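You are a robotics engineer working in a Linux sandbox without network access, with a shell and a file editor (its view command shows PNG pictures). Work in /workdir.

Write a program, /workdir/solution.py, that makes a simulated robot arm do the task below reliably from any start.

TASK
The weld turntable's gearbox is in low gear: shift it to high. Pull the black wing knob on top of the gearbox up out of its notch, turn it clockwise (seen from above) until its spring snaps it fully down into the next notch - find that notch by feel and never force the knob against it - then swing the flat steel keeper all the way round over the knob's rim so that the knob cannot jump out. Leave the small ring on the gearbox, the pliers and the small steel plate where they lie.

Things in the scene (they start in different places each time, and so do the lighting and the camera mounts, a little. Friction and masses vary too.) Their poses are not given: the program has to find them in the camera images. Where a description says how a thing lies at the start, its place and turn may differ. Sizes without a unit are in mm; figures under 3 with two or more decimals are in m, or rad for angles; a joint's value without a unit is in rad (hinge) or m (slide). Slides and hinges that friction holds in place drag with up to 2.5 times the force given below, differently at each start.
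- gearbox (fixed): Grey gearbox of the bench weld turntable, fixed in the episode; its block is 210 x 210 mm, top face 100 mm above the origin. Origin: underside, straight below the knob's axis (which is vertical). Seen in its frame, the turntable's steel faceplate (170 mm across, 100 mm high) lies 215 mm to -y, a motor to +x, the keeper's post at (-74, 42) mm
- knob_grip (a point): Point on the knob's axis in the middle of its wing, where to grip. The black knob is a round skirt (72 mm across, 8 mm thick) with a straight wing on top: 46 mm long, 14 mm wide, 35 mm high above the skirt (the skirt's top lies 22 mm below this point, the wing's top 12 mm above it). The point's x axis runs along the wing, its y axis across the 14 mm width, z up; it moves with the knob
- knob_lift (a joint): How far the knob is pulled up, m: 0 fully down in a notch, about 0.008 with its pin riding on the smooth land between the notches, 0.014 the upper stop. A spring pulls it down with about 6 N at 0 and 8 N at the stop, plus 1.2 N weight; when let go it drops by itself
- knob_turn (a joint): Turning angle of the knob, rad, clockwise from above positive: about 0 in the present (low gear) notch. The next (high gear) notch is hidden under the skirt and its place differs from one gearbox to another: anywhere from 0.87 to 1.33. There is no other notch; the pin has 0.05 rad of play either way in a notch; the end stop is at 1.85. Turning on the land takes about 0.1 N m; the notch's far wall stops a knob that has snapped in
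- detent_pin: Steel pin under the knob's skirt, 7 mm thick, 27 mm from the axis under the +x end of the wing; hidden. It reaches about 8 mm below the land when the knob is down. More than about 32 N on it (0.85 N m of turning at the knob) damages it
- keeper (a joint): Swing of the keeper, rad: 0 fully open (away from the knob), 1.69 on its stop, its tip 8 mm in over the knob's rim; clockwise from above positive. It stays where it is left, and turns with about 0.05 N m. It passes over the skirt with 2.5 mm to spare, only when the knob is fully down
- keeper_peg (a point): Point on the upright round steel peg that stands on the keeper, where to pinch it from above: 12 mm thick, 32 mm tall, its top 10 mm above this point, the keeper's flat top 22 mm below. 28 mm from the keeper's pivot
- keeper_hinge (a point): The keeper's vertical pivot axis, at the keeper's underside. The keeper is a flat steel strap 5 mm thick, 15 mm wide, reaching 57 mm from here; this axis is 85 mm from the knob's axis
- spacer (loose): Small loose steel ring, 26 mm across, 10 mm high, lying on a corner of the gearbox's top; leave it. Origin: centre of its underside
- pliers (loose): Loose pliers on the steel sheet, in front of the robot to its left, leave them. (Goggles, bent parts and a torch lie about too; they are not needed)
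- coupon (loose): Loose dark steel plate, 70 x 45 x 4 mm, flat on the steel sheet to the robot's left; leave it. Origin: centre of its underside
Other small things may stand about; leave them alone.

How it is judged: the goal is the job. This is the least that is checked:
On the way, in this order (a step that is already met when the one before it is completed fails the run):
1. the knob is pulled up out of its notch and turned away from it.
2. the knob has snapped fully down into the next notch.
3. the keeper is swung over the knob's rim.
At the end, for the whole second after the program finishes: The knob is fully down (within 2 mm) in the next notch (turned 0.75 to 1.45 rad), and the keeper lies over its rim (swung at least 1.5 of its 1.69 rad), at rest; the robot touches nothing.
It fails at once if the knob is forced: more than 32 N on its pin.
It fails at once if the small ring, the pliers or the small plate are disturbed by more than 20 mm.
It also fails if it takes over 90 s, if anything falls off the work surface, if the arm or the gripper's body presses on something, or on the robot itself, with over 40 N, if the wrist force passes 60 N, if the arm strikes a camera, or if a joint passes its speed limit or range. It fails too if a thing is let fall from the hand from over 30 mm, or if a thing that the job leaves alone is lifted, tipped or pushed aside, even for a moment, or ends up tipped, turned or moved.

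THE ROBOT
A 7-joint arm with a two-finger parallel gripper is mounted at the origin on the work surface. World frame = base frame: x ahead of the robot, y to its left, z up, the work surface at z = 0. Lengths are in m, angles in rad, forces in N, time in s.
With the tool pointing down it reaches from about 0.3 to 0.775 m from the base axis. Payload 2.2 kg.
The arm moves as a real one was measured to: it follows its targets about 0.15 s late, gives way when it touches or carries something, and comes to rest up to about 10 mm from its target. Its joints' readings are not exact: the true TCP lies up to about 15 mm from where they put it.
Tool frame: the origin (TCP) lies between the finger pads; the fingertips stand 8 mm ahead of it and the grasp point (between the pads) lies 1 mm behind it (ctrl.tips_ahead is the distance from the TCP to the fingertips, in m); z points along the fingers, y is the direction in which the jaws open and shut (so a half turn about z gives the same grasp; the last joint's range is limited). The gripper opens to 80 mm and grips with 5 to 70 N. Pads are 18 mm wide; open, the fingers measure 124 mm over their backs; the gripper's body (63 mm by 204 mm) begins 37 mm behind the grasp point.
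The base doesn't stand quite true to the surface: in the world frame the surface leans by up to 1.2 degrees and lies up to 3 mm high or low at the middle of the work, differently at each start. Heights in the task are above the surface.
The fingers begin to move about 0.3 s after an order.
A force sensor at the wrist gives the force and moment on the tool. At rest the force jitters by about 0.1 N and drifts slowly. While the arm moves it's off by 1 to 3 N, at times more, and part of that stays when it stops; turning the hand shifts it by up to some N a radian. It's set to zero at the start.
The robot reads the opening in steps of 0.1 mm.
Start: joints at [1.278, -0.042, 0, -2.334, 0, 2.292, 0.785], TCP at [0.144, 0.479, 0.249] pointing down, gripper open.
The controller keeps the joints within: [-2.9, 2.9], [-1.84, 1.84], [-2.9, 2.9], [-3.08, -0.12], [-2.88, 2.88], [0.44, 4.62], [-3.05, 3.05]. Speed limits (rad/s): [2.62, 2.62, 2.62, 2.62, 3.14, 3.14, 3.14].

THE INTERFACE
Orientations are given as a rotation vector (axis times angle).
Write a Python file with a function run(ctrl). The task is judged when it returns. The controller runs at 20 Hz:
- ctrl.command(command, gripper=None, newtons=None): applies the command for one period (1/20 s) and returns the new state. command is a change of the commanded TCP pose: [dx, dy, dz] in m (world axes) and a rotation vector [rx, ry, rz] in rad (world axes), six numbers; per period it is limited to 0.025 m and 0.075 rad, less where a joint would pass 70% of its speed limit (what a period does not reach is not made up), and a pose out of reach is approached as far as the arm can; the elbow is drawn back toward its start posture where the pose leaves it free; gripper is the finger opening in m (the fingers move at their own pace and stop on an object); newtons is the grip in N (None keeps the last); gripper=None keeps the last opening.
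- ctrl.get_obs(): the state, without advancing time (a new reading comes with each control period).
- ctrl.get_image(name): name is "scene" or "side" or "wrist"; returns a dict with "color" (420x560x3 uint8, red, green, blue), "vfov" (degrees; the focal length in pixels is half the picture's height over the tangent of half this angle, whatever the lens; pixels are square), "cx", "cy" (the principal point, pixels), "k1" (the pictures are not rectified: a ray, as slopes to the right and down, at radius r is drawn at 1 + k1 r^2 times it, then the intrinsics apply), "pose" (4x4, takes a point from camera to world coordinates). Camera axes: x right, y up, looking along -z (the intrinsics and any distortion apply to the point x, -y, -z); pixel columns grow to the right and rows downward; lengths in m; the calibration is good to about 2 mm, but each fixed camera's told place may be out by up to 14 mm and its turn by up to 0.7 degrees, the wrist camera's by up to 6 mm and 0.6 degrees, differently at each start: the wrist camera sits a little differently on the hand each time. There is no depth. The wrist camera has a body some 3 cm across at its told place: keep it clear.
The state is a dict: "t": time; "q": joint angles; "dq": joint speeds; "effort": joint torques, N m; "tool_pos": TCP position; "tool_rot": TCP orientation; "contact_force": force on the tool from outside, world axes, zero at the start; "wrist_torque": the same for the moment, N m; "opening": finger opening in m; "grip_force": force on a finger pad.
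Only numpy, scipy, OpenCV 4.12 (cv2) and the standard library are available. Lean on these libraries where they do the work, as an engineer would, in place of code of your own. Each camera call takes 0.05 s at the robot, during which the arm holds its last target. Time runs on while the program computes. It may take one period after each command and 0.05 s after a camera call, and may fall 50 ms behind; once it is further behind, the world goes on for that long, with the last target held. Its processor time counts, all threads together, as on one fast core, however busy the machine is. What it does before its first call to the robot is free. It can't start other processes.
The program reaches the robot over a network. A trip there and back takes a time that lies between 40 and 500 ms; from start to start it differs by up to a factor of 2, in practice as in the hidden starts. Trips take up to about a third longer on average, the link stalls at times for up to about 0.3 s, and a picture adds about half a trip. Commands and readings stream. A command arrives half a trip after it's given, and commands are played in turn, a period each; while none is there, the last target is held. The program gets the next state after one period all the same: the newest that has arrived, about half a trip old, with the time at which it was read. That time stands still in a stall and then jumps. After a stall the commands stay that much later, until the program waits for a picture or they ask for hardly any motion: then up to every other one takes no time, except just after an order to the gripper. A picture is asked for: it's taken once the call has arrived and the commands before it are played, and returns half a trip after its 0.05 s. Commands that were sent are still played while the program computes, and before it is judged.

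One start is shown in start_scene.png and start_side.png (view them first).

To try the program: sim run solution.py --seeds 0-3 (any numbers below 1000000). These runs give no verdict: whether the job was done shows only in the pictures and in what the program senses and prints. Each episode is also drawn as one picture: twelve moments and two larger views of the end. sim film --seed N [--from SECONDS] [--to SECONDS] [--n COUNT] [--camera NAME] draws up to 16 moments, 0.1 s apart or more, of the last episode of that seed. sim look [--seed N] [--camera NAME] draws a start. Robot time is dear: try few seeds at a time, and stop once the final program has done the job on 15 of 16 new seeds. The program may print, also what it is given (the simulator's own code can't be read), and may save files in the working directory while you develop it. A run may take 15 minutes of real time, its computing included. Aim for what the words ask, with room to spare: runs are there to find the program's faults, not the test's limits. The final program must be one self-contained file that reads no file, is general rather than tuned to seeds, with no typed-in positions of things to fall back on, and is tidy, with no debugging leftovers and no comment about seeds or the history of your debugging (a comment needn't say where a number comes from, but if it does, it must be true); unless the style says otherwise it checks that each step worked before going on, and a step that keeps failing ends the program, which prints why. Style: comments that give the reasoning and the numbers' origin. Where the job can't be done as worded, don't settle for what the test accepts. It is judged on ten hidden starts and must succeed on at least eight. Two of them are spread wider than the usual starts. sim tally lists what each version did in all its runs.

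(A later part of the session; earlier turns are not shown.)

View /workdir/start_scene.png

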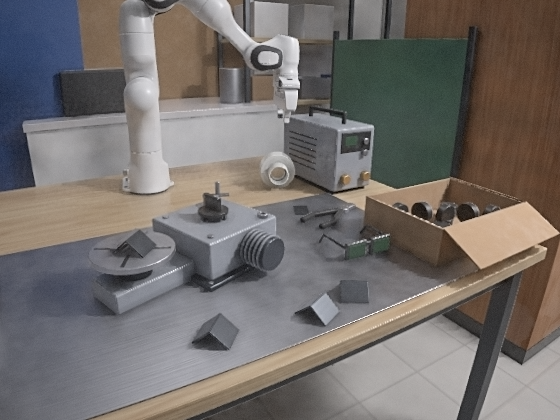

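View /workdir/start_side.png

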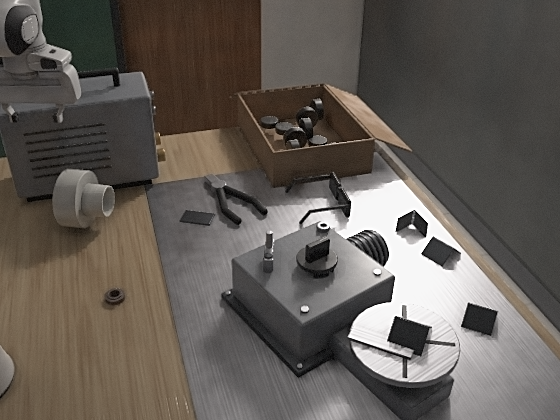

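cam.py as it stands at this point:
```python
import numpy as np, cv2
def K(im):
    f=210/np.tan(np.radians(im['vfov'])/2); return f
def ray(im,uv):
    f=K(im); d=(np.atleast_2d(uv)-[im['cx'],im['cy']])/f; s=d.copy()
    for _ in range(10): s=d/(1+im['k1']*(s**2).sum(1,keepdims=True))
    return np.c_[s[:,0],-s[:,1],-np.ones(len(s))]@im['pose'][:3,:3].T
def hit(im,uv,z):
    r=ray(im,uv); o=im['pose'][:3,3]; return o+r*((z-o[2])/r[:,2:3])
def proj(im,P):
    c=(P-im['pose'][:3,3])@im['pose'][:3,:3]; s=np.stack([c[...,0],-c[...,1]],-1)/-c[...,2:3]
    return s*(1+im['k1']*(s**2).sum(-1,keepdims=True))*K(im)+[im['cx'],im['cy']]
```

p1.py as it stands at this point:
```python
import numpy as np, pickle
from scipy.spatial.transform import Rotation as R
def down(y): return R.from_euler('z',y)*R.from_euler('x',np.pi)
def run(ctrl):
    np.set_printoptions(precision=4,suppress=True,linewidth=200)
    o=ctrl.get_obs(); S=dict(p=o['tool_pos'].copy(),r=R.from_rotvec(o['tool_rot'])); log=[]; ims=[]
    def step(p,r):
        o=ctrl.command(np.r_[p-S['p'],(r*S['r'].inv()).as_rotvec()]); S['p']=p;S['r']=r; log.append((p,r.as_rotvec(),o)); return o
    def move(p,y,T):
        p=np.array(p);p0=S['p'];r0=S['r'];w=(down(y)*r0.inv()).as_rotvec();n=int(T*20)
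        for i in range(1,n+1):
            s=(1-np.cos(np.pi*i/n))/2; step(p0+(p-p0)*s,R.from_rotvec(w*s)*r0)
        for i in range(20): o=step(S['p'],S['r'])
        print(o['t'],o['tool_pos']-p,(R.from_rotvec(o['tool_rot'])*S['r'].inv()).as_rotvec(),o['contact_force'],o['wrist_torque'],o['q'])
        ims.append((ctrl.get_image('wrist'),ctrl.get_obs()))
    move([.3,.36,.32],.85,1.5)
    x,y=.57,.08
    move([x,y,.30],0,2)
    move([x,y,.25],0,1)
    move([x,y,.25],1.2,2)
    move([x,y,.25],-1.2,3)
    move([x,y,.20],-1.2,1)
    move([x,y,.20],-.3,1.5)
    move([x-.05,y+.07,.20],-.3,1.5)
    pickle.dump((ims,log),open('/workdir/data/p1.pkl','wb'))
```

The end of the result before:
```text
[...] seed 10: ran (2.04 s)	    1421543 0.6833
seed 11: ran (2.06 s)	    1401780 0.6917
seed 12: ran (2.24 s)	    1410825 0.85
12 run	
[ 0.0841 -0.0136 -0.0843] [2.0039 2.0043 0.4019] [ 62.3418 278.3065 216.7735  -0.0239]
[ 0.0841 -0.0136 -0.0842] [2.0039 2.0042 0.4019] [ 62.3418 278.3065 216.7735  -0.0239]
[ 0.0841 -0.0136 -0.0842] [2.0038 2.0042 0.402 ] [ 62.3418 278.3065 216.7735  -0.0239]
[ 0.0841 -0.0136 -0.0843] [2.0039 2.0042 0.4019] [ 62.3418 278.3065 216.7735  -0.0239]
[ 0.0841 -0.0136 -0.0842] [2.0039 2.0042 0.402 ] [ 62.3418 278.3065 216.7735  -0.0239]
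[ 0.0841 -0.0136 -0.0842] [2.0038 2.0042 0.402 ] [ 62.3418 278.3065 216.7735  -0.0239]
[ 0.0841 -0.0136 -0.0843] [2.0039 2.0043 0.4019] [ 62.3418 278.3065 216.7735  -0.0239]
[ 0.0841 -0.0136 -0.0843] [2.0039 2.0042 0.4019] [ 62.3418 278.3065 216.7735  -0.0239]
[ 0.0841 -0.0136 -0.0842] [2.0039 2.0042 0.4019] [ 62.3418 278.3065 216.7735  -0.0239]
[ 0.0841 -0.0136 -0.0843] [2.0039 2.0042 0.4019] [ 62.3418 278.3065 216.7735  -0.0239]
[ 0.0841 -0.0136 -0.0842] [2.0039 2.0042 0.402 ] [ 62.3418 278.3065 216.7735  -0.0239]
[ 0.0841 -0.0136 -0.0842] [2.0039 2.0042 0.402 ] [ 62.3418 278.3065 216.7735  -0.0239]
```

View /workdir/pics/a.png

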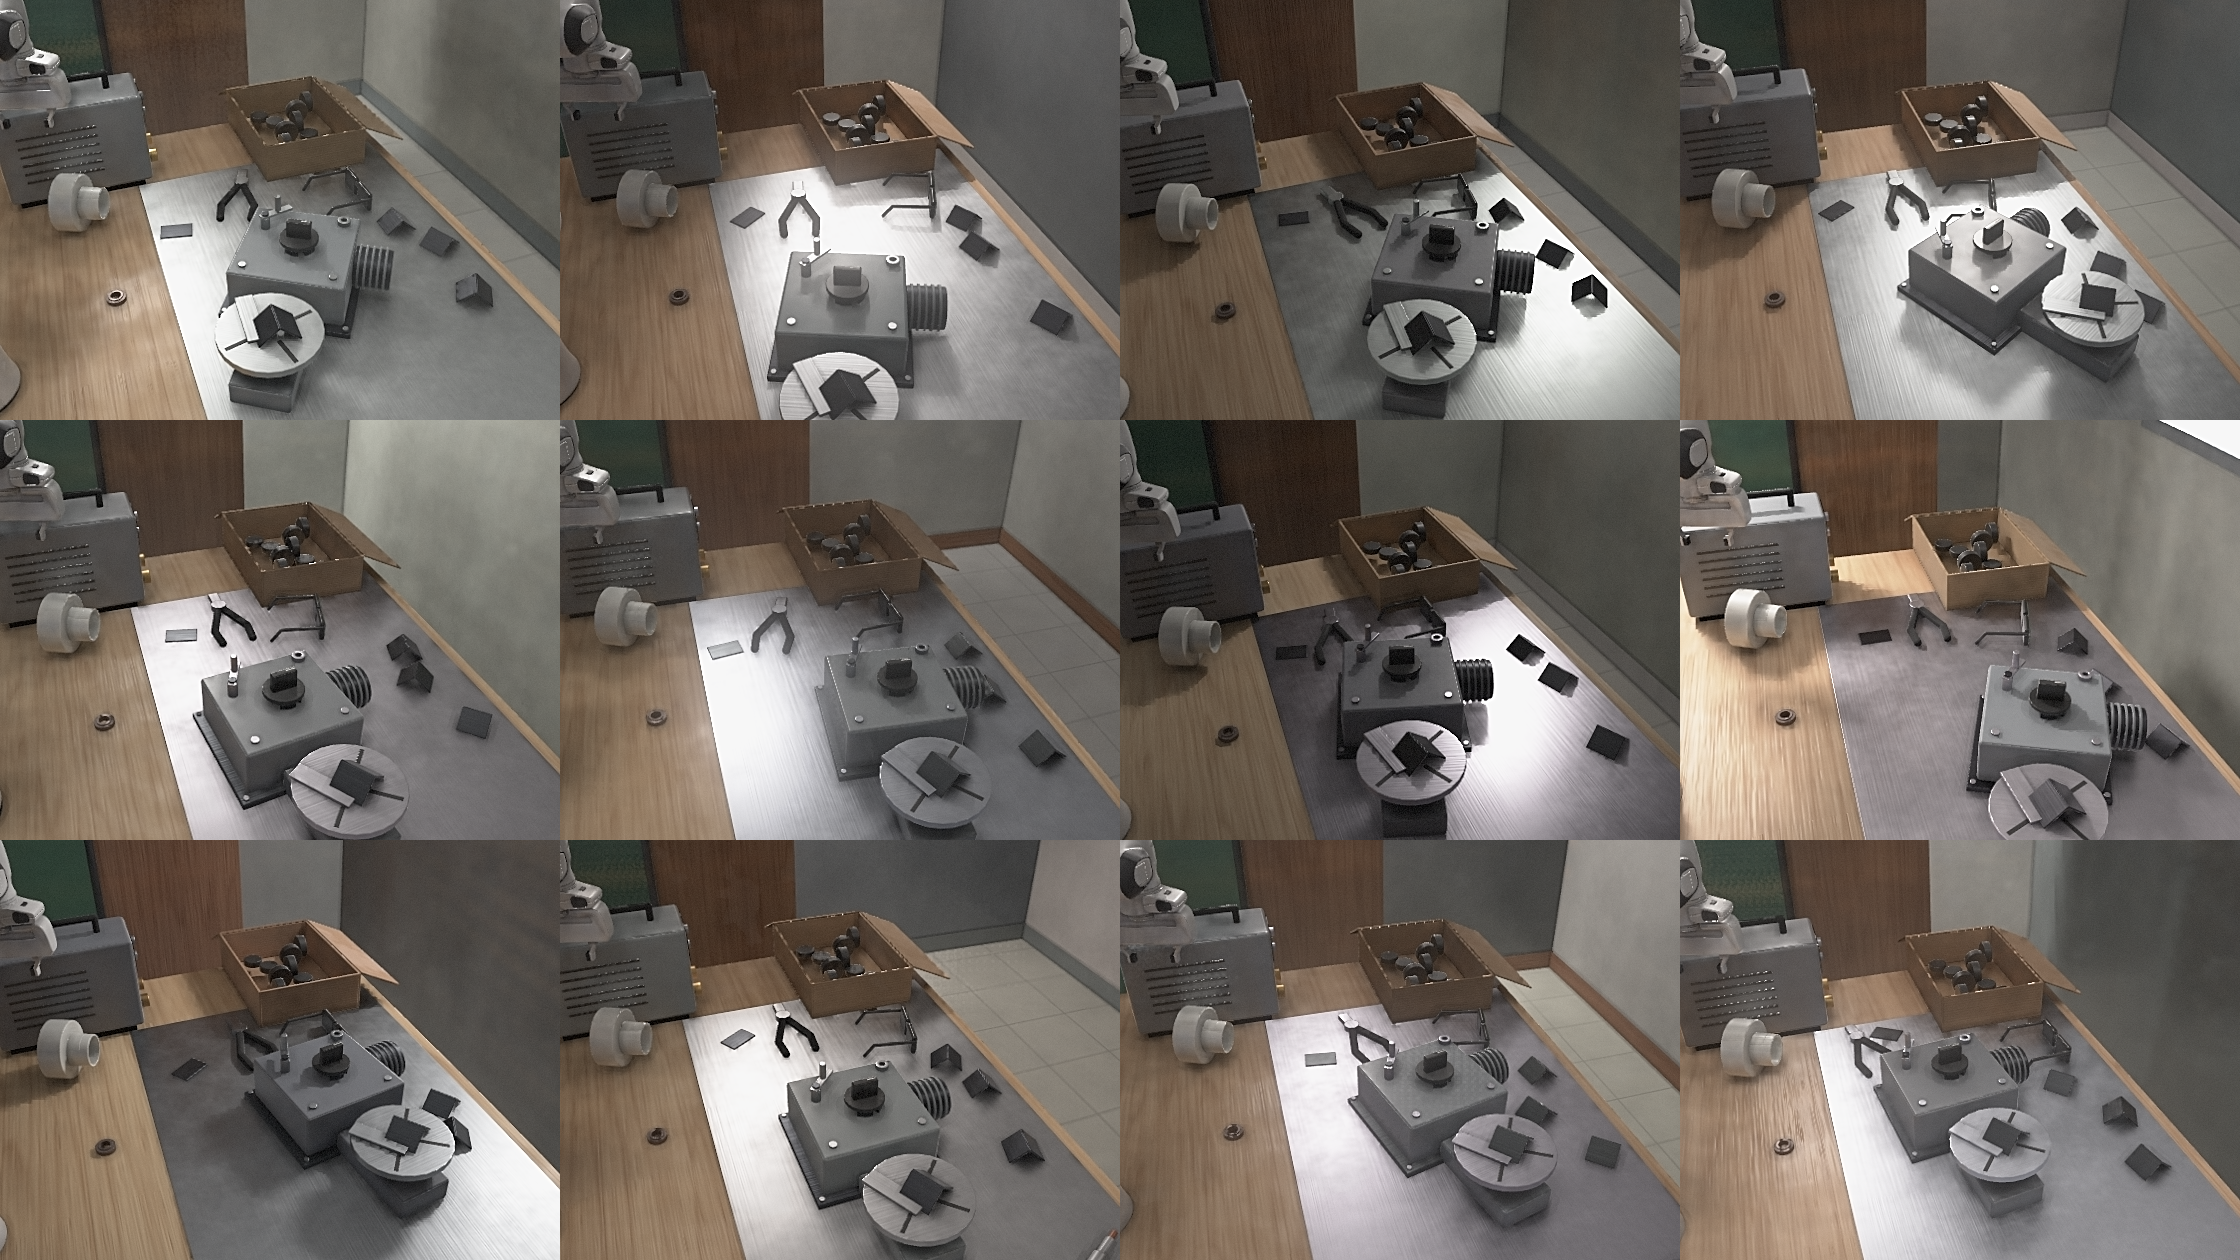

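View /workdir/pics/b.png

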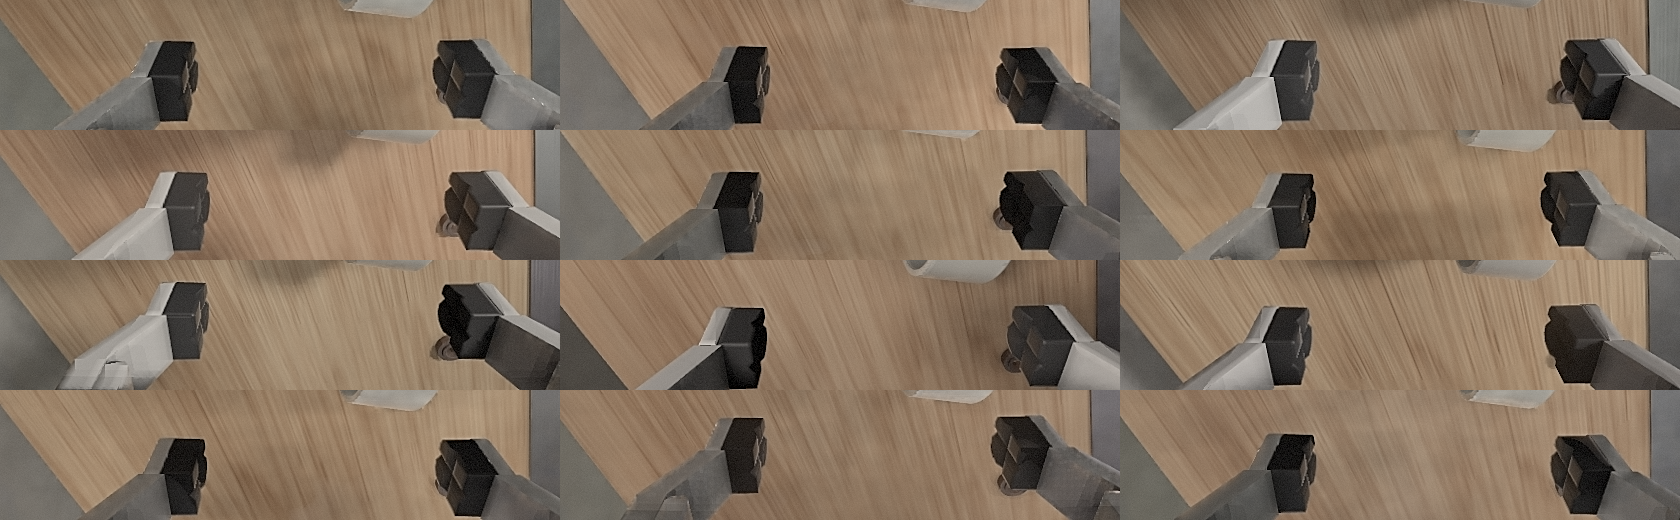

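```bash
cd /workdir; cat > coarse.py <<'E'
from cam import *
from scipy import fft
def circle(c,r,n):
    a=np.arange(n)*2*np.pi/n; u=np.c_[np.cos(a),np.sin(a)]; return c+r*u,u
def rect(x0,x1,y0,y1,step):
    c=np.array([[x0,y0],[x1,y0],[x1,y1],[x0,y1]]);P=[];N=[]
    for a,b in zip(c,np.roll(c,-1,0)):
        L=np.linalg.norm(b-a);n=max(1,int(L/step));s=(np.arange(n)+.5)/n
        P.append(a+s[:,None]*(b-a));N.append(np.tile([(b-a)[1]/L,-(b-a)[0]/L],(n,1)))
    return np.vstack(P),np.vstack(N)
def field(im,xs,ys,z):
    X,Y=np.meshgrid(xs,ys);uv=proj(im,np.dstack([X,Y,np.full_like(X,z)])).astype('f4')
    g=np.log(cv2.GaussianBlur(cv2.cvtColor(im['color'],cv2.COLOR_RGB2GRAY).astype('f4'),(0,0),.7)+15)
    t=cv2.remap(g,uv,None,cv2.INTER_LINEAR,borderValue=np.nan)
    G=np.nan_to_num(cv2.Sobel(t,-1,1,0)+1j*cv2.Sobel(t,-1,0,1))/8
    return G*G/(abs(G)**2+.03**2)
def coarse(ims):
    s=.004;xs=.1+s*np.arange(240);ys=-.64+s*np.arange(320)
    def stamp(P,N,yaw):
        e=np.exp(1j*yaw);p=(P@[1,1j])*e/s;T=np.zeros((320,240),'c8')
        np.add.at(T,(np.rint(p.imag).astype(int),np.rint(p.real).astype(int)),((N@[1,1j])*e)**2/len(P));return fft.fft2(T).conj()
    top=[np.vstack(a) for a in zip(rect(-.11,.1,-.1,.11,.002),circle([0,-.215],.085,260))]
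    F=[fft.fft2(field(i,xs,ys,.1)) for i in ims];k=stamp(*circle([0,0],.036,100),0)
    Kn=[.35*fft.fft2(field(i,xs,ys,.12))*k for i in ims]
    yaws=np.radians(np.arange(-180,180,4));S=[]
    for y in yaws:
        T=stamp(*top,y)
        S.append(sum(cv2.dilate(cv2.GaussianBlur(fft.ifft2(f*T+kn).real.copy(),(0,0),.8),np.ones((9,9))) for f,kn in zip(F,Kn)))
        S[-1]=cv2.blur(S[-1],(3,3))
    S=np.array(S);i,r,c=np.unravel_index(S.argmax(),S.shape);b=S.max()
    S[max(i-4,0):i+5,r-15:r+15,c-15:c+15]=0
    return xs[c],ys[r],yaws[i],b,S.max()
if __name__=='__main__':
    import glob,pickle,time;I=[]
    for f in sorted(glob.glob('data/f_*')):
        d=pickle.load(open(f,'rb'));t=time.process_time();r=coarse([d['scene'],d['side']]);print(np.round(r,3),time.process_time()-t)
        P=np.vstack([rect(-.11,.1,-.1,.11,.01)[0],circle([0,-.215],.085,40)[0]])@[1,1j]*np.exp(1j*r[2])+r[0]+1j*r[1]
        im=d['side']['color'][...,::-1].copy()
        for u in proj(d['side'],np.c_[P.real,P.imag,0*P.real+.1]):cv2.circle(im,tuple(u.astype(int)),1,(0,0,255),-1)
        I.append(im[170:,150:500])
    cv2.imwrite('pics/a.png',np.vstack([np.hstack(I[i:i+4]) for i in (0,4,8)]))
E
python3 coarse.py
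```

View /workdir/pics/a.png

```text
[ 0.568  0.06  -0.559  1.329  0.868] 0.5516383570000001
[ 0.524 -0.036 -0.349  1.336  0.895] 0.4354377229999997
[ 0.652  0.06  -0.559  1.194  0.789] 0.45199198500000026
[0.628 0.06  0.489 1.261 0.823] 0.48306505799999977
[ 0.556 -0.016  0.14   1.236  0.862] 0.42598516799999997
[ 0.66   0.02  -0.07   1.242  0.91 ] 0.4685661910000003
[ 0.564  0.08  -0.279  1.419  0.952] 0.3994983689999998
[ 0.688 -0.052 -0.419  1.457  1.014] 0.48749665699999944
[0.692 0.076 0.14  1.306 0.863] 0.45572695099999994
[ 0.608 -0.004  0.     1.292  0.959] 0.48230882799999986
[0.616 0.084 0.209 1.174 0.901] 0.4726830589999995
[0.608 0.136 0.07  1.005 0.757] 0.5194309640000006
```

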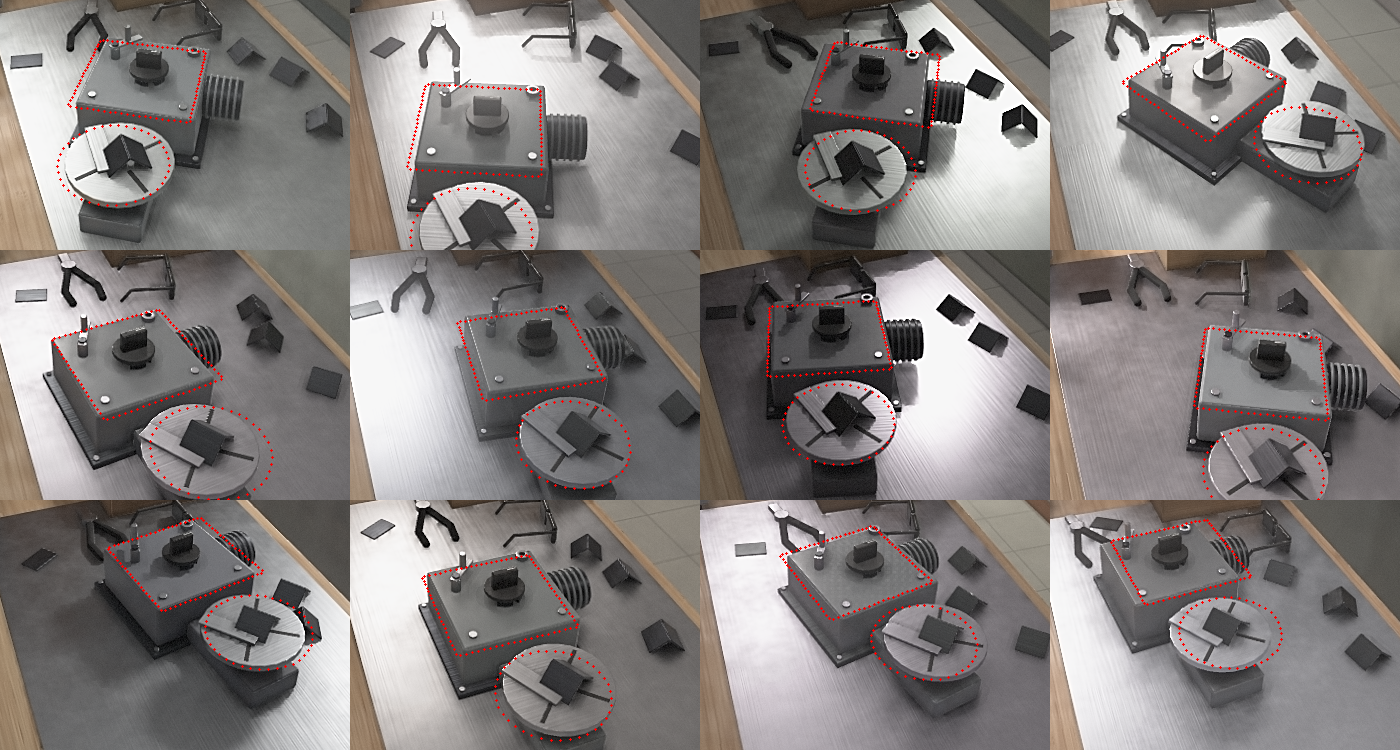

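```bash
cd /workdir; python3 - <<'E'
s=open('cam.py').read()+open('coarse.py').read().split("if __name__")[0].replace("from cam import *","")
p=open('p1.py').read().split("    move([.3,.36")[0]
p+='''    fx=[ctrl.get_image(n) for n in ('scene','side')]
    x,y,a,*_=coarse(fx)
    move([.3,.36,.30],.85,1.2)
    move([x,y,.26],a,2)
    move([x,y,.20],a,1)
    move([x,y,.20],a-1.1,1.5)
    k=(-.055+.06j)*np.exp(1j*a)
    move([x+k.real,y+k.imag,.21],a+.8,2.2)
    move([x,y,.20],a+1.2,1)
    pickle.dump((ims,(x,y,a)),open('/workdir/data/w_%d.pkl'%(fx[0]['pose'][0,3]*1e6),'wb'))
'''
open('p3.py','w').write(s+p)
E
sim run p3.py --seeds 1,5,6,9,11 | grep -e seed -e peaks;python3 -c "
from cam import *; import pickle,glob
D=[pickle.load(open(f,'rb'))[0] for f in sorted(glob.glob('data/w_*'))]
cv2.imwrite('pics/a.png',cv2.resize(np.vstack([np.hstack([i['color'][...,::-1] for i,o in d[1:]]) for d in D]),None,fx=.72,fy=.72,interpolation=cv2.INTER_AREA))"
```

View /workdir/pics/a.png

```text
seed 1: ran (19.26 s, 0.23 s of it while the program computed)
  peaks (forces smoothed over 0.04 s; joint_speed as a share of its limit): {'wrist_N': 1.19, 'joint_speed': 0.39}
seed 5: ran (18.8 s, 0.13 s of it while the program computed)
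  peaks (forces smoothed over 0.04 s; joint_speed as a share of its limit): {'wrist_N': 1.22, 'joint_speed': 0.39}
seed 6: ran (19.51 s, 0.2 s of it while the program computed)
  peaks (forces smoothed over 0.04 s; joint_speed as a share of its limit): {'wrist_N': 1.94, 'joint_speed': 0.38}
seed 9: ran (19.06 s, 0.4 s of it while the program computed)
  peaks (forces smoothed over 0.04 s; joint_speed as a share of its limit): {'wrist_N': 1.12, 'joint_speed': 0.4}
seed 11: ran (18.72 s, 0.21 s of it while the program computed)
  peaks (forces smoothed over 0.04 s; joint_speed as a share of its limit): {'wrist_N': 3.31, 'joint_speed': 0.39}
seed 1 drawn, picture: /workdir/pics/film_31_1.png
seed 5 drawn, picture: /workdir/pics/film_31_5.png
seed 6 drawn, picture: /workdir/pics/film_31_6.png
seed 9 drawn, picture: /workdir/pics/film_31_9.png
seed 11 drawn, picture: /workdir/pics/film_31_11.png
```

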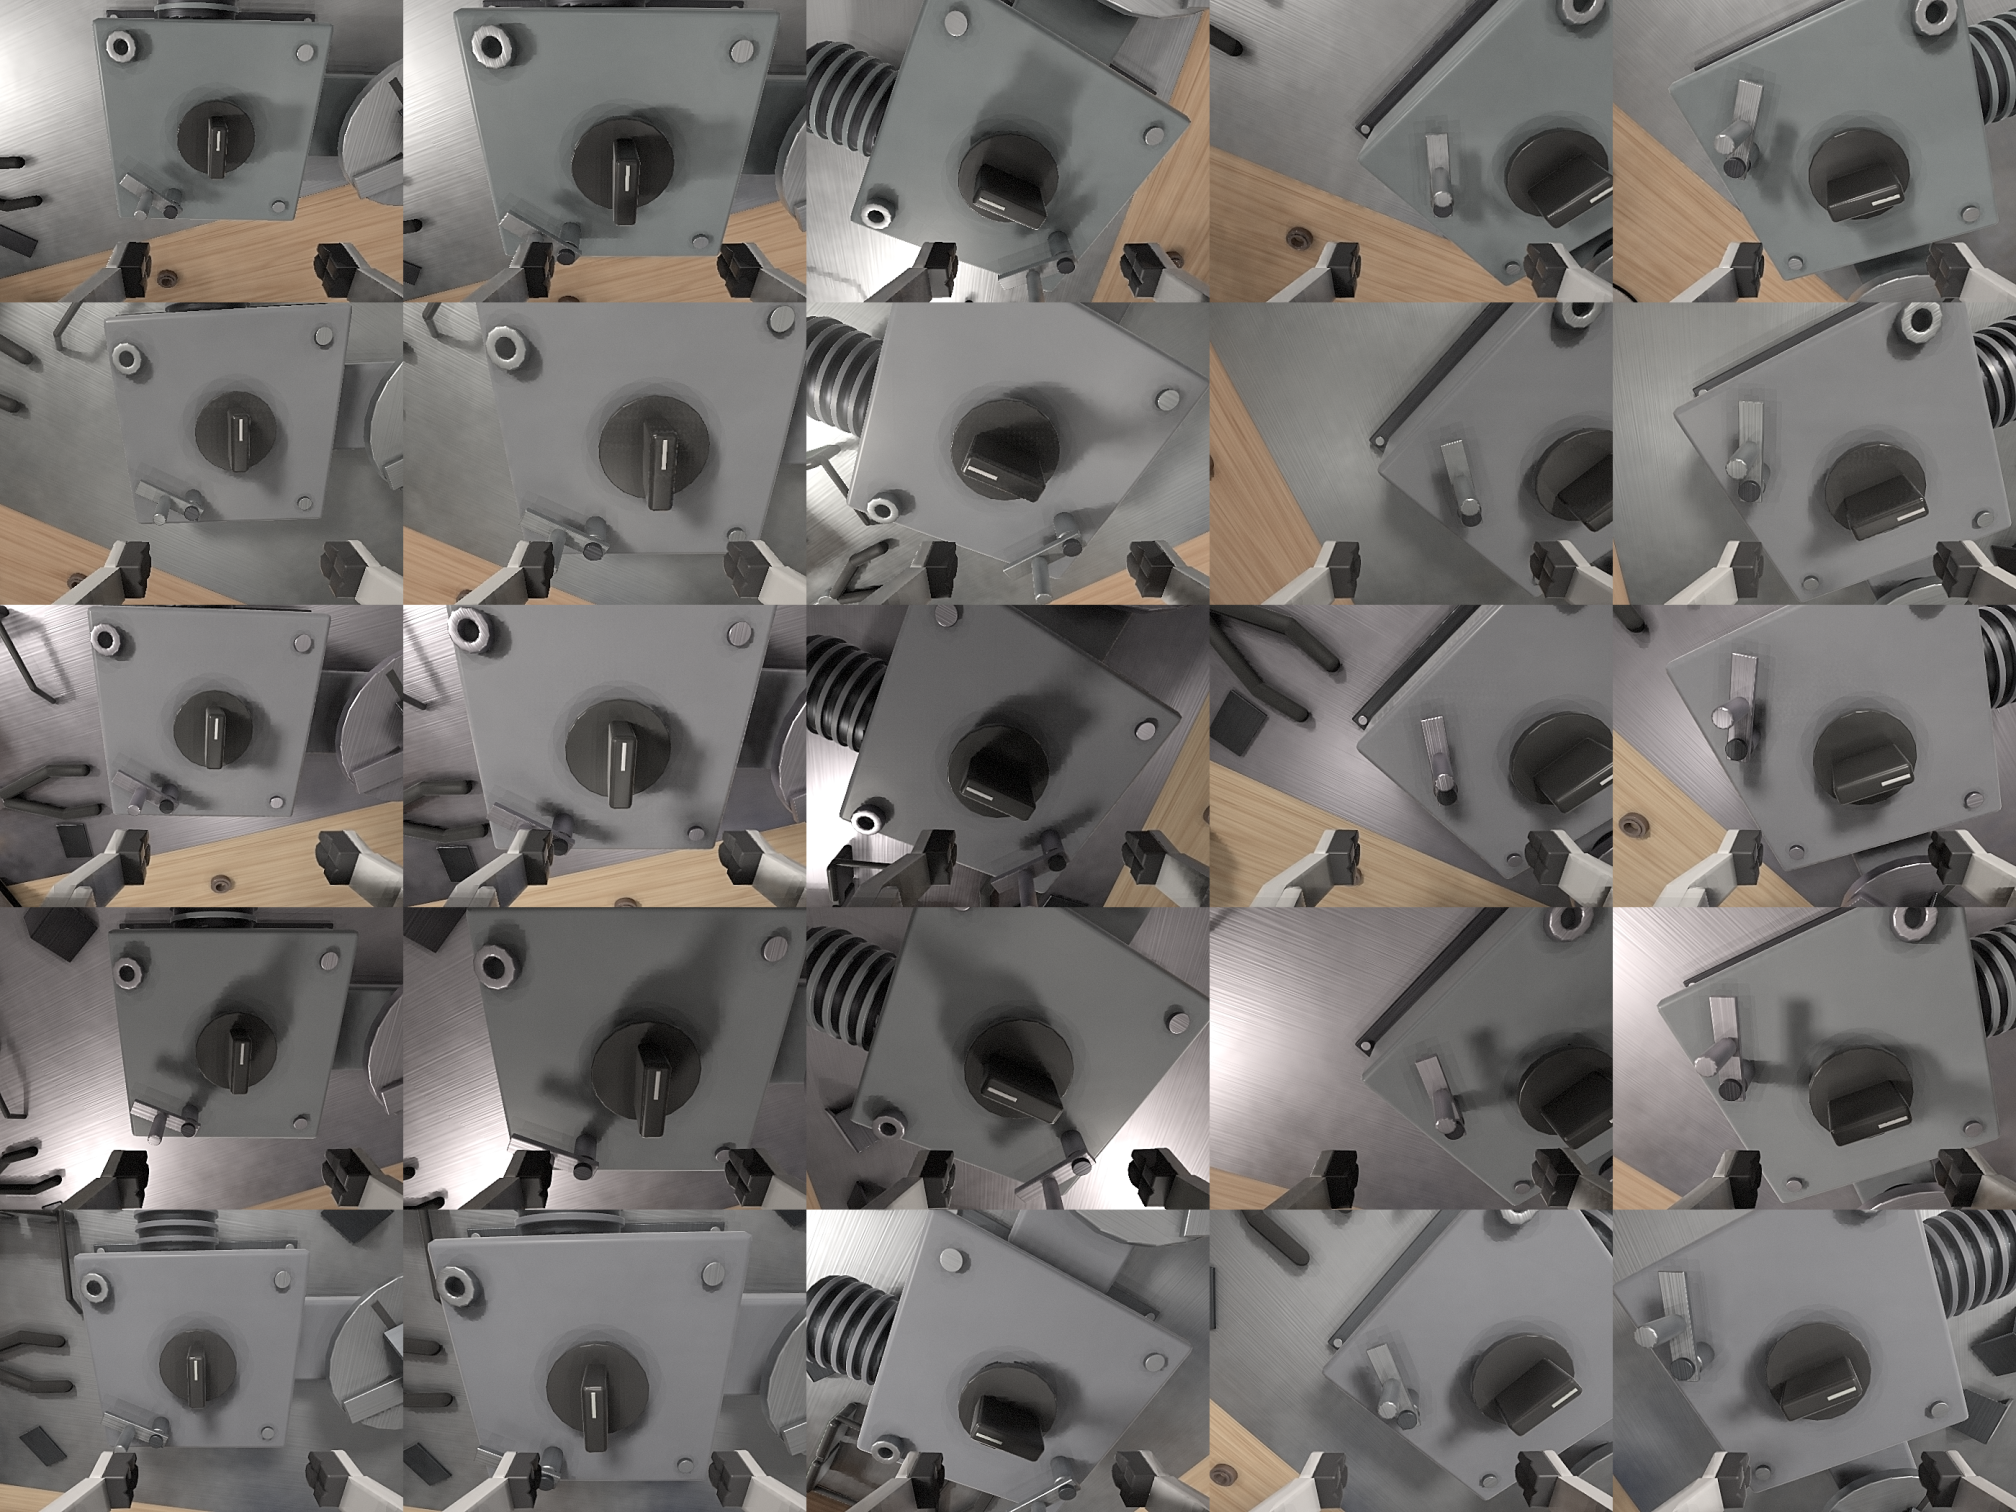

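```bash
cd /workdir; cat > fine.py <<'E'
from coarse import *
import pickle,glob,time
from scipy.spatial.transform import Rotation as R
from scipy.optimize import least_squares
np.set_printoptions(precision=4,suppress=True,linewidth=200)
def search(im,x,y,a):
    s=.002;n=192;xs=x+s*(np.arange(n)-n//2);ys=y+s*(np.arange(n)-n//2)
    def stamp(P,N,yaw):
        e=np.exp(1j*yaw);p=(P@[1,1j])*e/s;T=np.zeros((n,n),'c8')
        np.add.at(T,(np.rint(p.imag).astype(int),np.rint(p.real).astype(int)),((N@[1,1j])*e)**2/len(P));return fft.fft2(T).conj()
    parts=[(.1,1,rect(-.109,.099,-.099,.109,.001)),(.121,1,circle([0,0],.036,200)),(.157,.5,rect(-.023,.023,-.007,.007,.001))]
    yaws=a+np.arange(-.24,.25,.02);T=[[w*stamp(*p,y) for z,w,p in parts] for y in yaws];best=(-9,)
    for dz in np.arange(-.02,.021,.004):
        F=[fft.fft2(field(im,xs,ys,z+dz)) for z,w,p in parts]
        for y,t in zip(yaws,T):
            S=cv2.GaussianBlur(fft.ifft2(sum(f*k for f,k in zip(F,t))).real.copy(),(0,0),.7)
            r,c=np.unravel_index(S.argmax(),S.shape);best=max(best,(S[r,c],xs[c],ys[r],.122+dz,y))
    return best
M0=dict(x0=-109,x1=99,y0=-99,y1=109,H=-23,bx0=-85,bx1=75,by=-75,bz=-18,br=6,cz=11,cr=6.5,s0=3.5,s1=18.5,sw=1.2,sz=35,sr=36,cx=-73.6,cy=42.5)
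def edges(m,eye,turn=0):
    m={k:v/1000 for k,v in m.items()};out=[]
    def add(PN,z,pol,w):
        P,N=PN;n=len(P);out.append(np.c_[P,np.broadcast_to(z,n),N,np.zeros(n),np.full(n,pol),np.full(n,w)])
    P,N=rect(-.109,.099,-.099,.109,.008);P=(P-[-.109,-.099])/.208*[m['x1']-m['x0'],m['y1']-m['y0']]+[m['x0'],m['y0']]
    add((P,N),m['H'],0,.5)
    P,N=circle([0,0],m['sr'],72);add((P,N),np.where(N@eye[:2]>.036,-.0075,-.0005),1,1)
    for x in ('bx0','bx1'):add(circle([m[x],m['by']],m['br'],16),m['bz'],0,1)
    add(circle([m['cx'],m['cy']],m['cr'],20),m['cz'],1,1)
    P,N=rect(0,16,-1,1,1);P=P*[(m['s1']-m['s0'])/16,m['sw']]+[m['s0'],0];r=R.from_euler('z',turn).as_matrix()[:2,:2]
    add((P@r,N@r),m['sz'],-1,1)
    return np.vstack(out)
def world(x,P): return R.from_euler('zyx',x[3:6]).apply(P)+x[:3]
def eyeof(x,im): return R.from_euler('zyx',x[3:6]).inv().apply(im['pose'][:3,3]-x[:3])
def match(im,g,x,E,rad):
    u=proj(im,world(x,E[:,:3]));t=proj(im,world(x,E[:,:3]+1e-4*np.cross([0,0,1],E[:,3:6])))-u;t/=np.linalg.norm(t,axis=1,keepdims=True)
    n=np.c_[-t[:,1],t[:,0]];s=np.arange(-rad,rad+.01,.25)
    pr=np.mean([cv2.remap(g,(u[:,None]+n[:,None]*s[:,None]+k*t[:,None]).astype('f4'),None,cv2.INTER_CUBIC,borderValue=np.nan) for k in(-1,0,1)],0)
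    d=np.nan_to_num(np.gradient(pr,.25,axis=1));d=np.where(E[:,6:7]==0,abs(d),d*E[:,6:7])
    pk=(d>=np.roll(d,1,1))&(d>=np.roll(d,-1,1));pk[:,[0,-1]]=False
    sc=np.sqrt(np.maximum(d,0))*pk*np.exp(-(s/rad)**2);j=sc.argmax(1);ok=sc.max(1)>.1
    return u+n*s[j,None],n,ok*E[:,7]
def fit(im,x,m):
    g=np.log(cv2.GaussianBlur(cv2.cvtColor(im['color'],cv2.COLOR_RGB2GRAY).astype('f4'),(0,0),.8)+15)
    for rad in (10,6,4,3):
        eye=eyeof(x,im);q,n,w=match(im,g,x,edges(m,eye,x[6]),rad)
        f=lambda x:np.r_[w*((proj(im,world(x,edges(m,eye,x[6])[:,:3]))-q)*n).sum(1),x[4:6]/.02]
        r=least_squares(f,x,loss='cauchy',f_scale=rad/5,x_scale=[.001]*3+[.01]*4,max_nfev=8);x=r.x
    return x,(q,n,w,eye),np.mean((abs(r.fun[:-2])<w*1.2))
if __name__=='__main__':
    V=[]
    for f in sorted(glob.glob('data/w_*')):
        ims,c=pickle.load(open(f,'rb'))
        for im,o in ims[1:]:
            b=search(im,*c);V.append([im,o,np.r_[b[1:],0,0,0]]);print(np.array(b))
    m=dict(M0);ks=[k for k in m if k not in('cx','cy')]
    for it in range(3):
        for v in V: v[2:]=fit(v[0],v[2],m)
        def f(z):
            mm=dict(m,**dict(zip(ks,z)));X=z[len(ks):].reshape(-1,7)
            return np.concatenate([np.r_[w*((proj(im,world(x,edges(mm,eye,x[6])[:,:3]))-q)*n).sum(1),x[4:6]/.02] for x,(im,o,_,(q,n,w,eye),_) in zip(X,V)])
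        z=np.r_[[m[k] for k in ks],np.concatenate([v[2] for v in V])];nr=len(f(z))//len(V)
        sp=np.c_[np.ones((nr*len(V),len(ks))),np.kron(np.eye(len(V)),np.ones((nr,7)))]
        z=least_squares(f,z,loss='cauchy',f_scale=.6,jac_sparsity=sp,x_scale='jac',max_nfev=25).x
        m.update(zip(ks,z));print({k:round(float(v),1) for k,v in m.items()})
        for v,x in zip(V,z[len(ks):].reshape(-1,7)):v[2]=x
    I=[]
    for i,v in enumerate(V):
        print(v[2],round(v[4],2),'\n'*(i%5==4),end='\n')
        im=cv2.resize(v[0]['color'][...,::-1],None,fx=1.5,fy=1.5)
        for u in proj(v[0],world(v[2],edges(m,v[3][3],v[2][6])[:,:3])):cv2.circle(im,tuple(np.rint(u*1.5+.25).astype(int)),1,(0,0,255),-1)
        I.append(im)
    cv2.imwrite('pics/a.png',np.vstack([np.hstack([I[i+1],I[i+4]]) for i in (0,15,20)]))
    pickle.dump((V,m),open('data/fits.pkl','wb'))
E
time python3 fine.py
```

View /workdir/pics/a.png

```text
[ 1.4761  0.528  -0.042   0.122  -0.3491]
[ 1.2818  0.526  -0.04    0.122  -0.3491]
[ 1.2119  0.532  -0.032   0.122  -0.3491]
[ 1.1209  0.53   -0.046   0.122  -0.3491]
[ 1.291   0.534  -0.046   0.126  -0.3691]
[1.4886 0.656  0.056  0.13   0.5287]
[1.0551 0.656  0.058  0.13   0.5287]
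[1.2392 0.652  0.06   0.13   0.5287]
[0.6577 0.662  0.054  0.126  0.5287]
[1.363  0.658  0.06   0.13   0.5487]
[ 1.3987  0.584   0.076   0.122  -0.2793]
[ 1.1479  0.582   0.078   0.122  -0.2793]
[ 1.2681  0.58    0.08    0.122  -0.2793]
[ 0.9859  0.586   0.082   0.126  -0.3193]
[ 1.3308  0.586   0.08    0.122  -0.2793]
[ 1.4188  0.69   -0.068   0.134  -0.4189]
[ 0.972   0.69   -0.068   0.134  -0.4389]
[ 1.2234  0.692  -0.064   0.134  -0.3989]
[ 0.8461  0.694  -0.07    0.134  -0.4189]
[ 1.2447  0.696  -0.068   0.134  -0.4189]
[1.2252 0.684  0.094  0.13   0.1596]
[1.234  0.684  0.096  0.13   0.1596]
[1.3522 0.688  0.1    0.126  0.1596]
[1.1012 0.686  0.092  0.13   0.1796]
[1.2509 0.684  0.088  0.13   0.1796]
{'x0': -108.8, 'x1': 99.4, 'y0': -99.1, 'y1': 109.2, 'H': -23.1, 'bx0': -85.1, 'bx1': 75.4, 'by': -75.1, 'bz': -17.8, 'br': 6.5, 'cz': 10.5, 'cr': 7.0, 's0': 4.0, 's1': 18.5, 'sw': 1.2, 'sz': 35.0, 'sr': 35.8, 'cx': -73.6, 'cy': 42.5}
{'x0': -108.7, 'x1': 99.9, 'y0': -99.2, 'y1': 109.5, 'H': -23.8, 'bx0': -85.1, 'bx1': 75.6, 'by': -75.2, 'bz': -17.7, 'br': 6.9, 'cz': 10.5, 'cr': 7.5, 's0': 4.0, 's1': 18.3, 'sw': 1.2, 'sz': 34.9, 'sr': 35.6, 'cx': -73.6, 'cy': 42.5}
{'x0': -108.8, 'x1': 100.1, 'y0': -99.4, 'y1': 109.7, 'H': -24.3, 'bx0': -85.0, 'bx1': 75.7, 'by': -75.3, 'bz': -17.9, 'br': 7.0, 'cz': 10.7, 'cr': 7.7, 's0': 3.9, 's1': 18.2, 'sw': 1.2, 'sz': 34.9, 'sr': 35.5, 'cx': -73.6, 'cy': 42.5}
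[ 0.5281 -0.0409  0.1262 -0.3496 -0.0163 -0.0277 -0.018 ] 0.93 
[ 0.5283 -0.039   0.1268 -0.3471 -0.0157 -0.028  -0.009 ] 0.86 
[ 0.5317 -0.0326  0.1264 -0.3448 -0.0095 -0.0217 -0.0192] 0.75 
[ 0.5322 -0.0434  0.1293 -0.3484 -0.0266 -0.0307 -0.0409] 0.66 
[ 0.5332 -0.0453  0.1271 -0.3492 -0.0223 -0.0294 -0.0005] 0.79 

[ 0.6561  0.0571  0.1322  0.5329 -0.0072 -0.0225 -0.0108] 0.94 
[ 0.6555  0.0581  0.1323  0.5347 -0.009  -0.0231 -0.0035] 0.76 
[ 0.6519  0.0598  0.1321  0.5385 -0.0045 -0.0294  0.0073] 0.76 
[ 0.6588  0.0608  0.134   0.5322 -0.0127  0.0135  0.    ] 0.39 
[ 0.6584  0.0609  0.1324  0.5336 -0.0032 -0.0193 -0.0076] 0.79 

[ 0.584   0.0759  0.1252 -0.2904 -0.0167  0.0054 -0.0252] 0.9 
[ 0.5834  0.0773  0.1254 -0.2875 -0.0155  0.0026 -0.0072] 0.78 
[ 0.5802  0.0775  0.1252 -0.2865 -0.0113  0.005  -0.0048] 0.79 
[ 0.5863  0.0796  0.1272 -0.2921 -0.018   0.0029 -0.0602] 0.56 
[ 0.5854  0.0805  0.1257 -0.2907 -0.0128  0.0038 -0.01  ] 0.83 

[ 0.691  -0.0686  0.1361 -0.4109  0.0044 -0.0108 -0.0156] 0.86 
[ 0.6897 -0.0676  0.1346 -0.4131  0.0104 -0.0127 -0.017 ] 0.68 
[ 0.6908 -0.0643  0.1366 -0.4065  0.0002 -0.0168  0.0148] 0.7 
[ 0.6952 -0.0685  0.138  -0.4123  0.0075 -0.0038 -1.0128] 0.52 
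[ 0.6945 -0.0684  0.1366 -0.4119  0.0099 -0.0162 -0.01  ] 0.75 

[ 0.6848  0.0944  0.1313  0.1662  0.0042 -0.0153 -0.0125] 0.84 
[ 0.6851  0.0956  0.1316  0.1665  0.0049 -0.0148 -0.0083] 0.8 
[ 0.6897  0.0976  0.1318  0.1687  0.0025 -0.0136 -0.0134] 0.75 
[ 0.6856  0.0921  0.1319  0.1644  0.0046 -0.0227  0.0063] 0.61 
[ 0.6848  0.0897  0.1307  0.1665  0.004  -0.0241  0.0029] 0.8 


real	1m7.455s
user	1m5.501s
sys	0m2.983s
```

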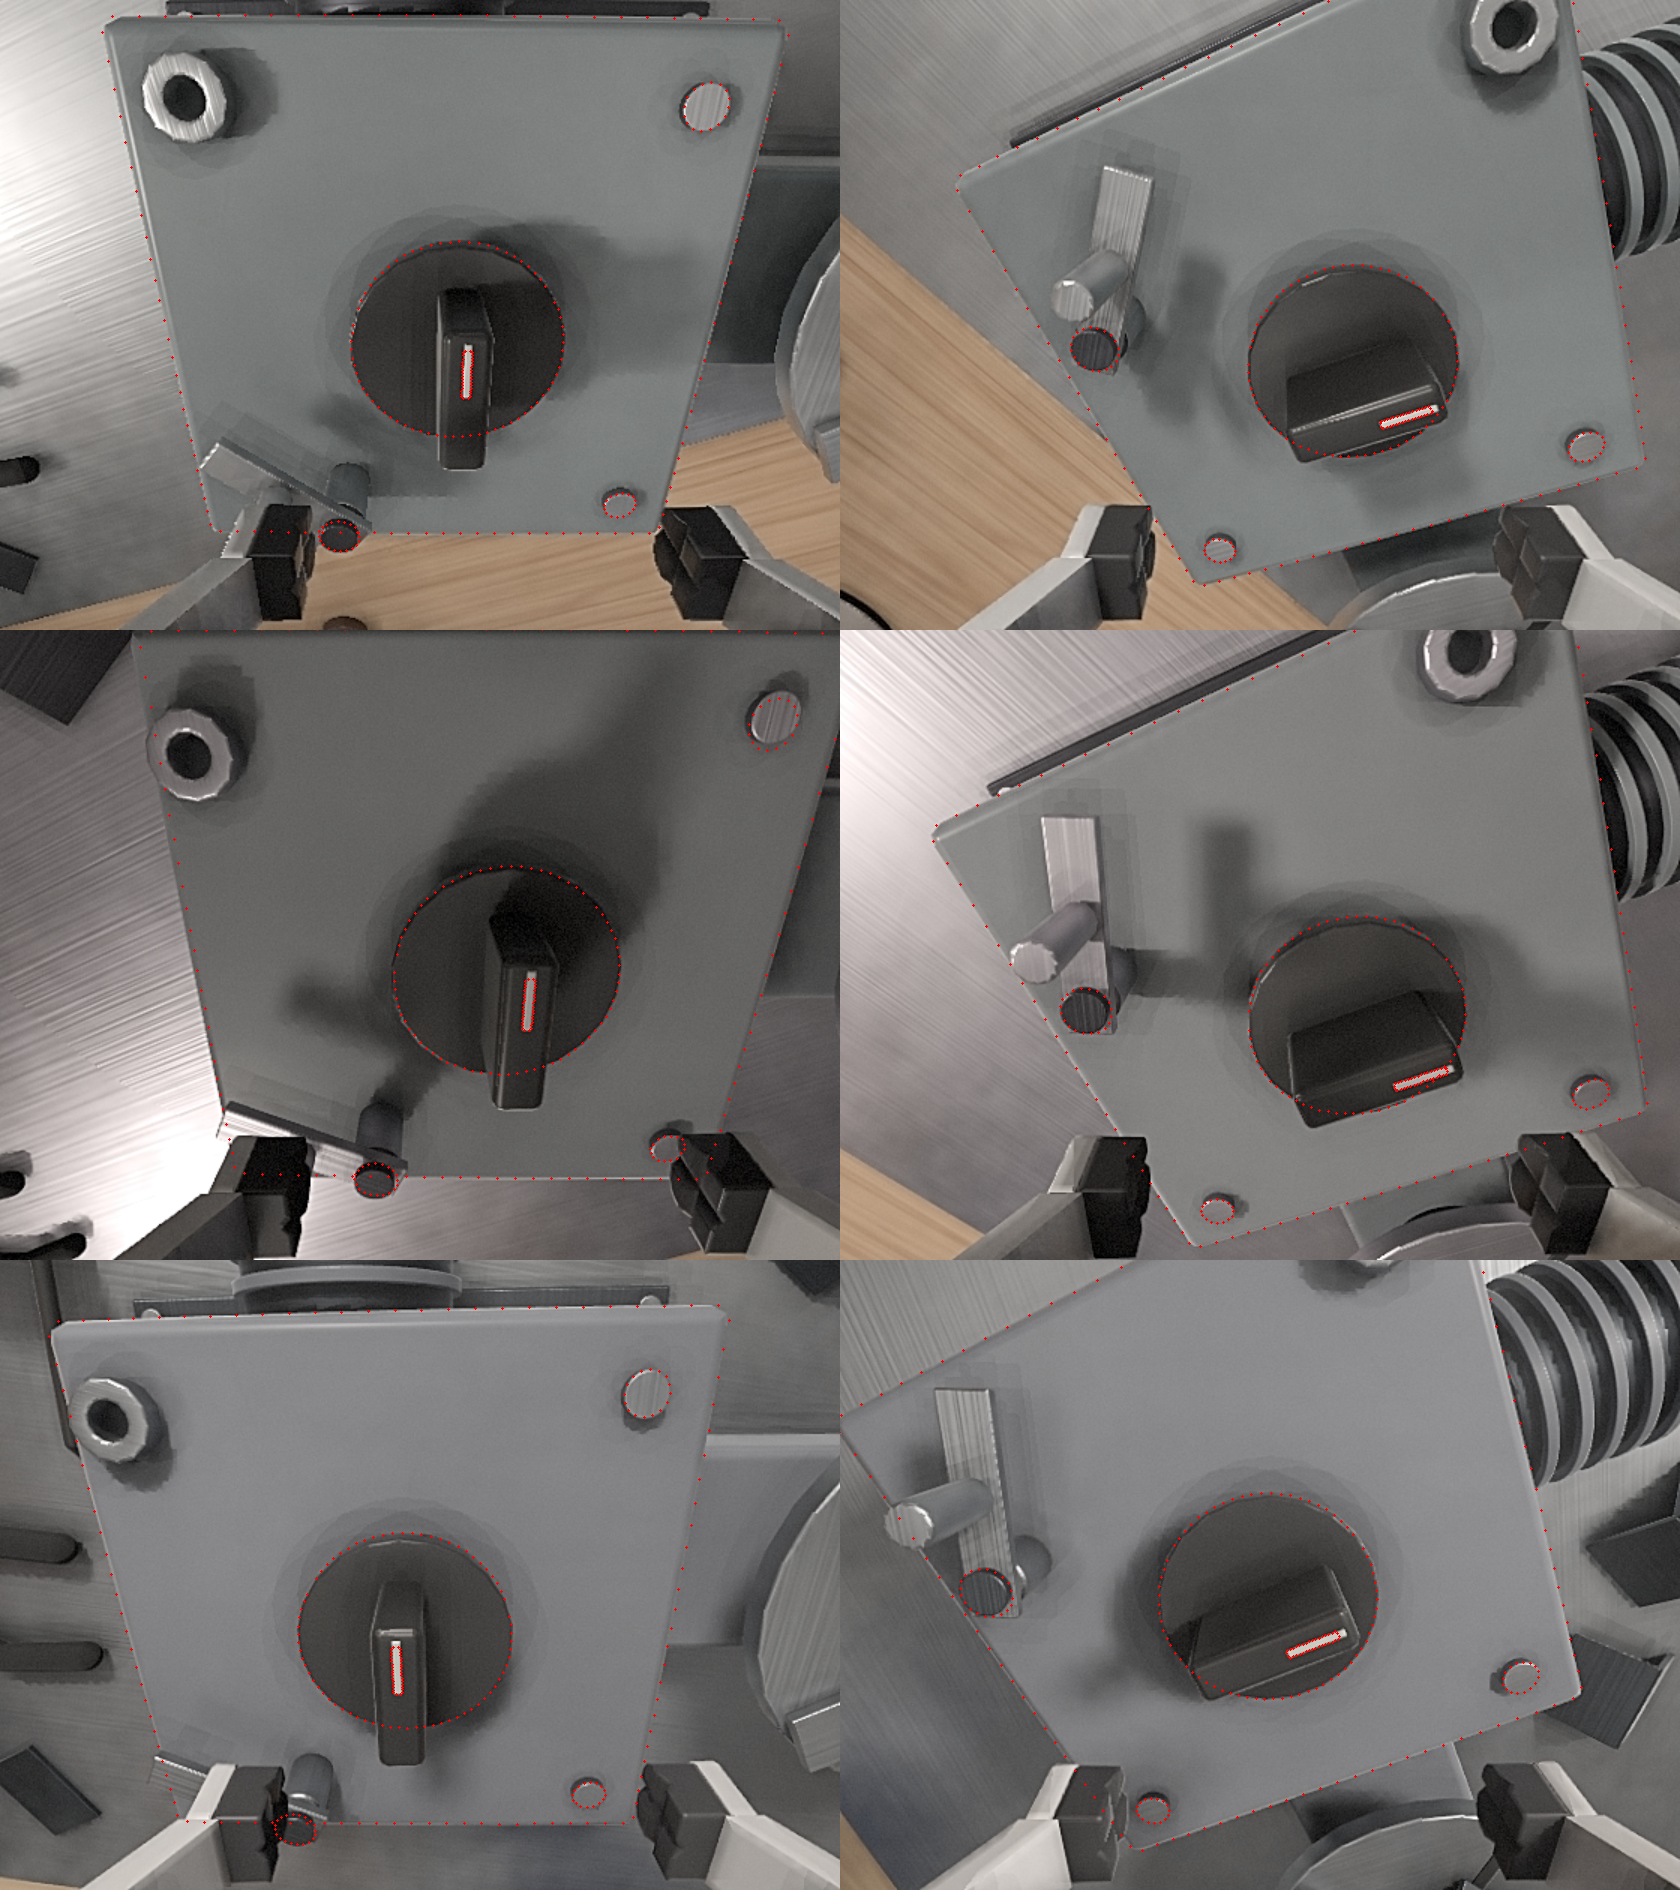

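```bash
cd /workdir; cat > he.py <<'E'
from fine import *
V,m=pickle.load(open('data/fits.pkl','rb'));m['s1']=20
for s in range(5):
    W=V[5*s:5*s+5]
    for v in W: v[2:]=fit(v[0],v[2],m)
    for sel in ((1,2,4),(1,4),(1,2)):
        A=[];b=[]
        for i in sel:
            r=R.from_rotvec(W[i][1]['tool_rot']).as_matrix();A.append(np.c_[np.eye(2),r[:2,:2]]);b.append(world(W[i][2],[0,0,.022])[:2])
        A=np.vstack(A);b=np.concatenate(b);z=np.linalg.lstsq(A,b,rcond=None)[0];print(sel,(z*1000).round(1),((A@z-b)*1000).round(1))
        if len(sel)==3:d=z[2:]
    print('turn',[round(v[2][6],3) for v in W])
    n=sorted(glob.glob('data/w_*'))[s].replace('w_','f_');D=pickle.load(open(n,'rb'));im=D['wrist'];o=D['obs']
    c=im['color'].astype(int);mask=((c[...,0]<100)&(c[...,0]-c[...,2]<22)).astype('u1');mask=cv2.morphologyEx(mask,cv2.MORPH_OPEN,np.ones((3,3)))
    L=np.argwhere(mask[310:370,140:260])+[310,140];Rr=np.argwhere(mask[310:370,400:490])+[310,400]
    uv=np.array([[L[:,1].max(),L[:,0].min()],[Rr[:,1].min(),Rr[:,0].min()]],float)
    r=R.from_rotvec(o['tool_rot']).as_matrix();P=(hit(im,uv,o['tool_pos'][2]-.008)-o['tool_pos'])@r
    print('fingers',(P.mean(0)*1000).round(1),np.ptp(P[:,1]),' minus d',((P.mean(0)[:2]-d)*1000).round(1),'\n')
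E
python3 he.py
```

```text
(1, 2, 4) [535.  -38.1  -6.4   2.7] [ 0.1 -0.  -0.   0.  -0.  -0. ]
(1, 4) [535.  -38.   -6.4   2.8] [-0.  0. -0.  0.]
(1, 2) [534.9 -38.2  -6.4   2.5] [ 0.  0.  0. -0.]
turn [np.float64(-0.019), np.float64(-0.01), np.float64(-0.019), np.float64(-0.033), np.float64(-0.005)]
fingers [1.1 1.7 8. ] 0.07815239178982328  minus d [ 7.5 -1. ] 

(1, 2, 4) [654.9  62.3  -1.3   3.3] [-0.1  0.2 -0.  -0.1  0.1 -0.1]
(1, 4) [654.7  62.2  -1.1   3.5] [-0.  0. -0.  0.]
(1, 2) [655.1  62.3  -1.6   3.4] [-0.  0. -0. -0.]
turn [np.float64(-0.009), np.float64(-0.006), np.float64(0.006), np.float64(0.0), np.float64(-0.006)]
fingers [3.2 3.1 8. ] 0.08061846102550807  minus d [ 4.5 -0.3] 

(1, 2, 4) [581.8  80.1   2.2   2.5] [ 0.1 -0.1 -0.1  0.1 -0.1 -0. ]
(1, 4) [581.8  80.4   2.1   2.7] [-0. -0. -0.  0.]
(1, 2) [581.6  80.    2.2   2.2] [-0. -0. -0.  0.]
turn [np.float64(-0.022), np.float64(-0.003), np.float64(-0.003), np.float64(-0.067), np.float64(-0.009)]
fingers [11.2  1.   8. ] 0.07580440358383295  minus d [ 9.  -1.4] 

(1, 2, 4) [693.7 -65.1  -1.3   2.9] [ 0.2  0.  -0.1  0.  -0.1 -0.1]
(1, 4) [693.6 -64.9  -1.2   3.1] [-0. -0.  0.  0.]
(1, 2) [693.7 -65.4  -1.5   2.7] [-0. -0. -0.  0.]
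turn [np.float64(-0.017), np.float64(-0.002), np.float64(0.008), np.float64(-1.0), np.float64(-0.008)]
fingers [1.3 3.  8. ] 0.08215133288337519  minus d [2.6 0.2] 

(1, 2, 4) [689.1  92.9  -3.6  -3.5] [-0.1 -0.1  0.1  0.   0.   0.1]
(1, 4) [689.3  92.9  -3.6  -3.6] [-0.  0. -0. -0.]
(1, 2) [689.1  93.1  -3.5  -3.4] [ 0.  0.  0. -0.]
turn [np.float64(-0.013), np.float64(-0.011), np.float64(-0.015), np.float64(0.003), np.float64(-0.004)]
fingers [ 1.3 -3.5  8. ] 0.07934198075889404  minus d [ 4.9 -0. ]
```

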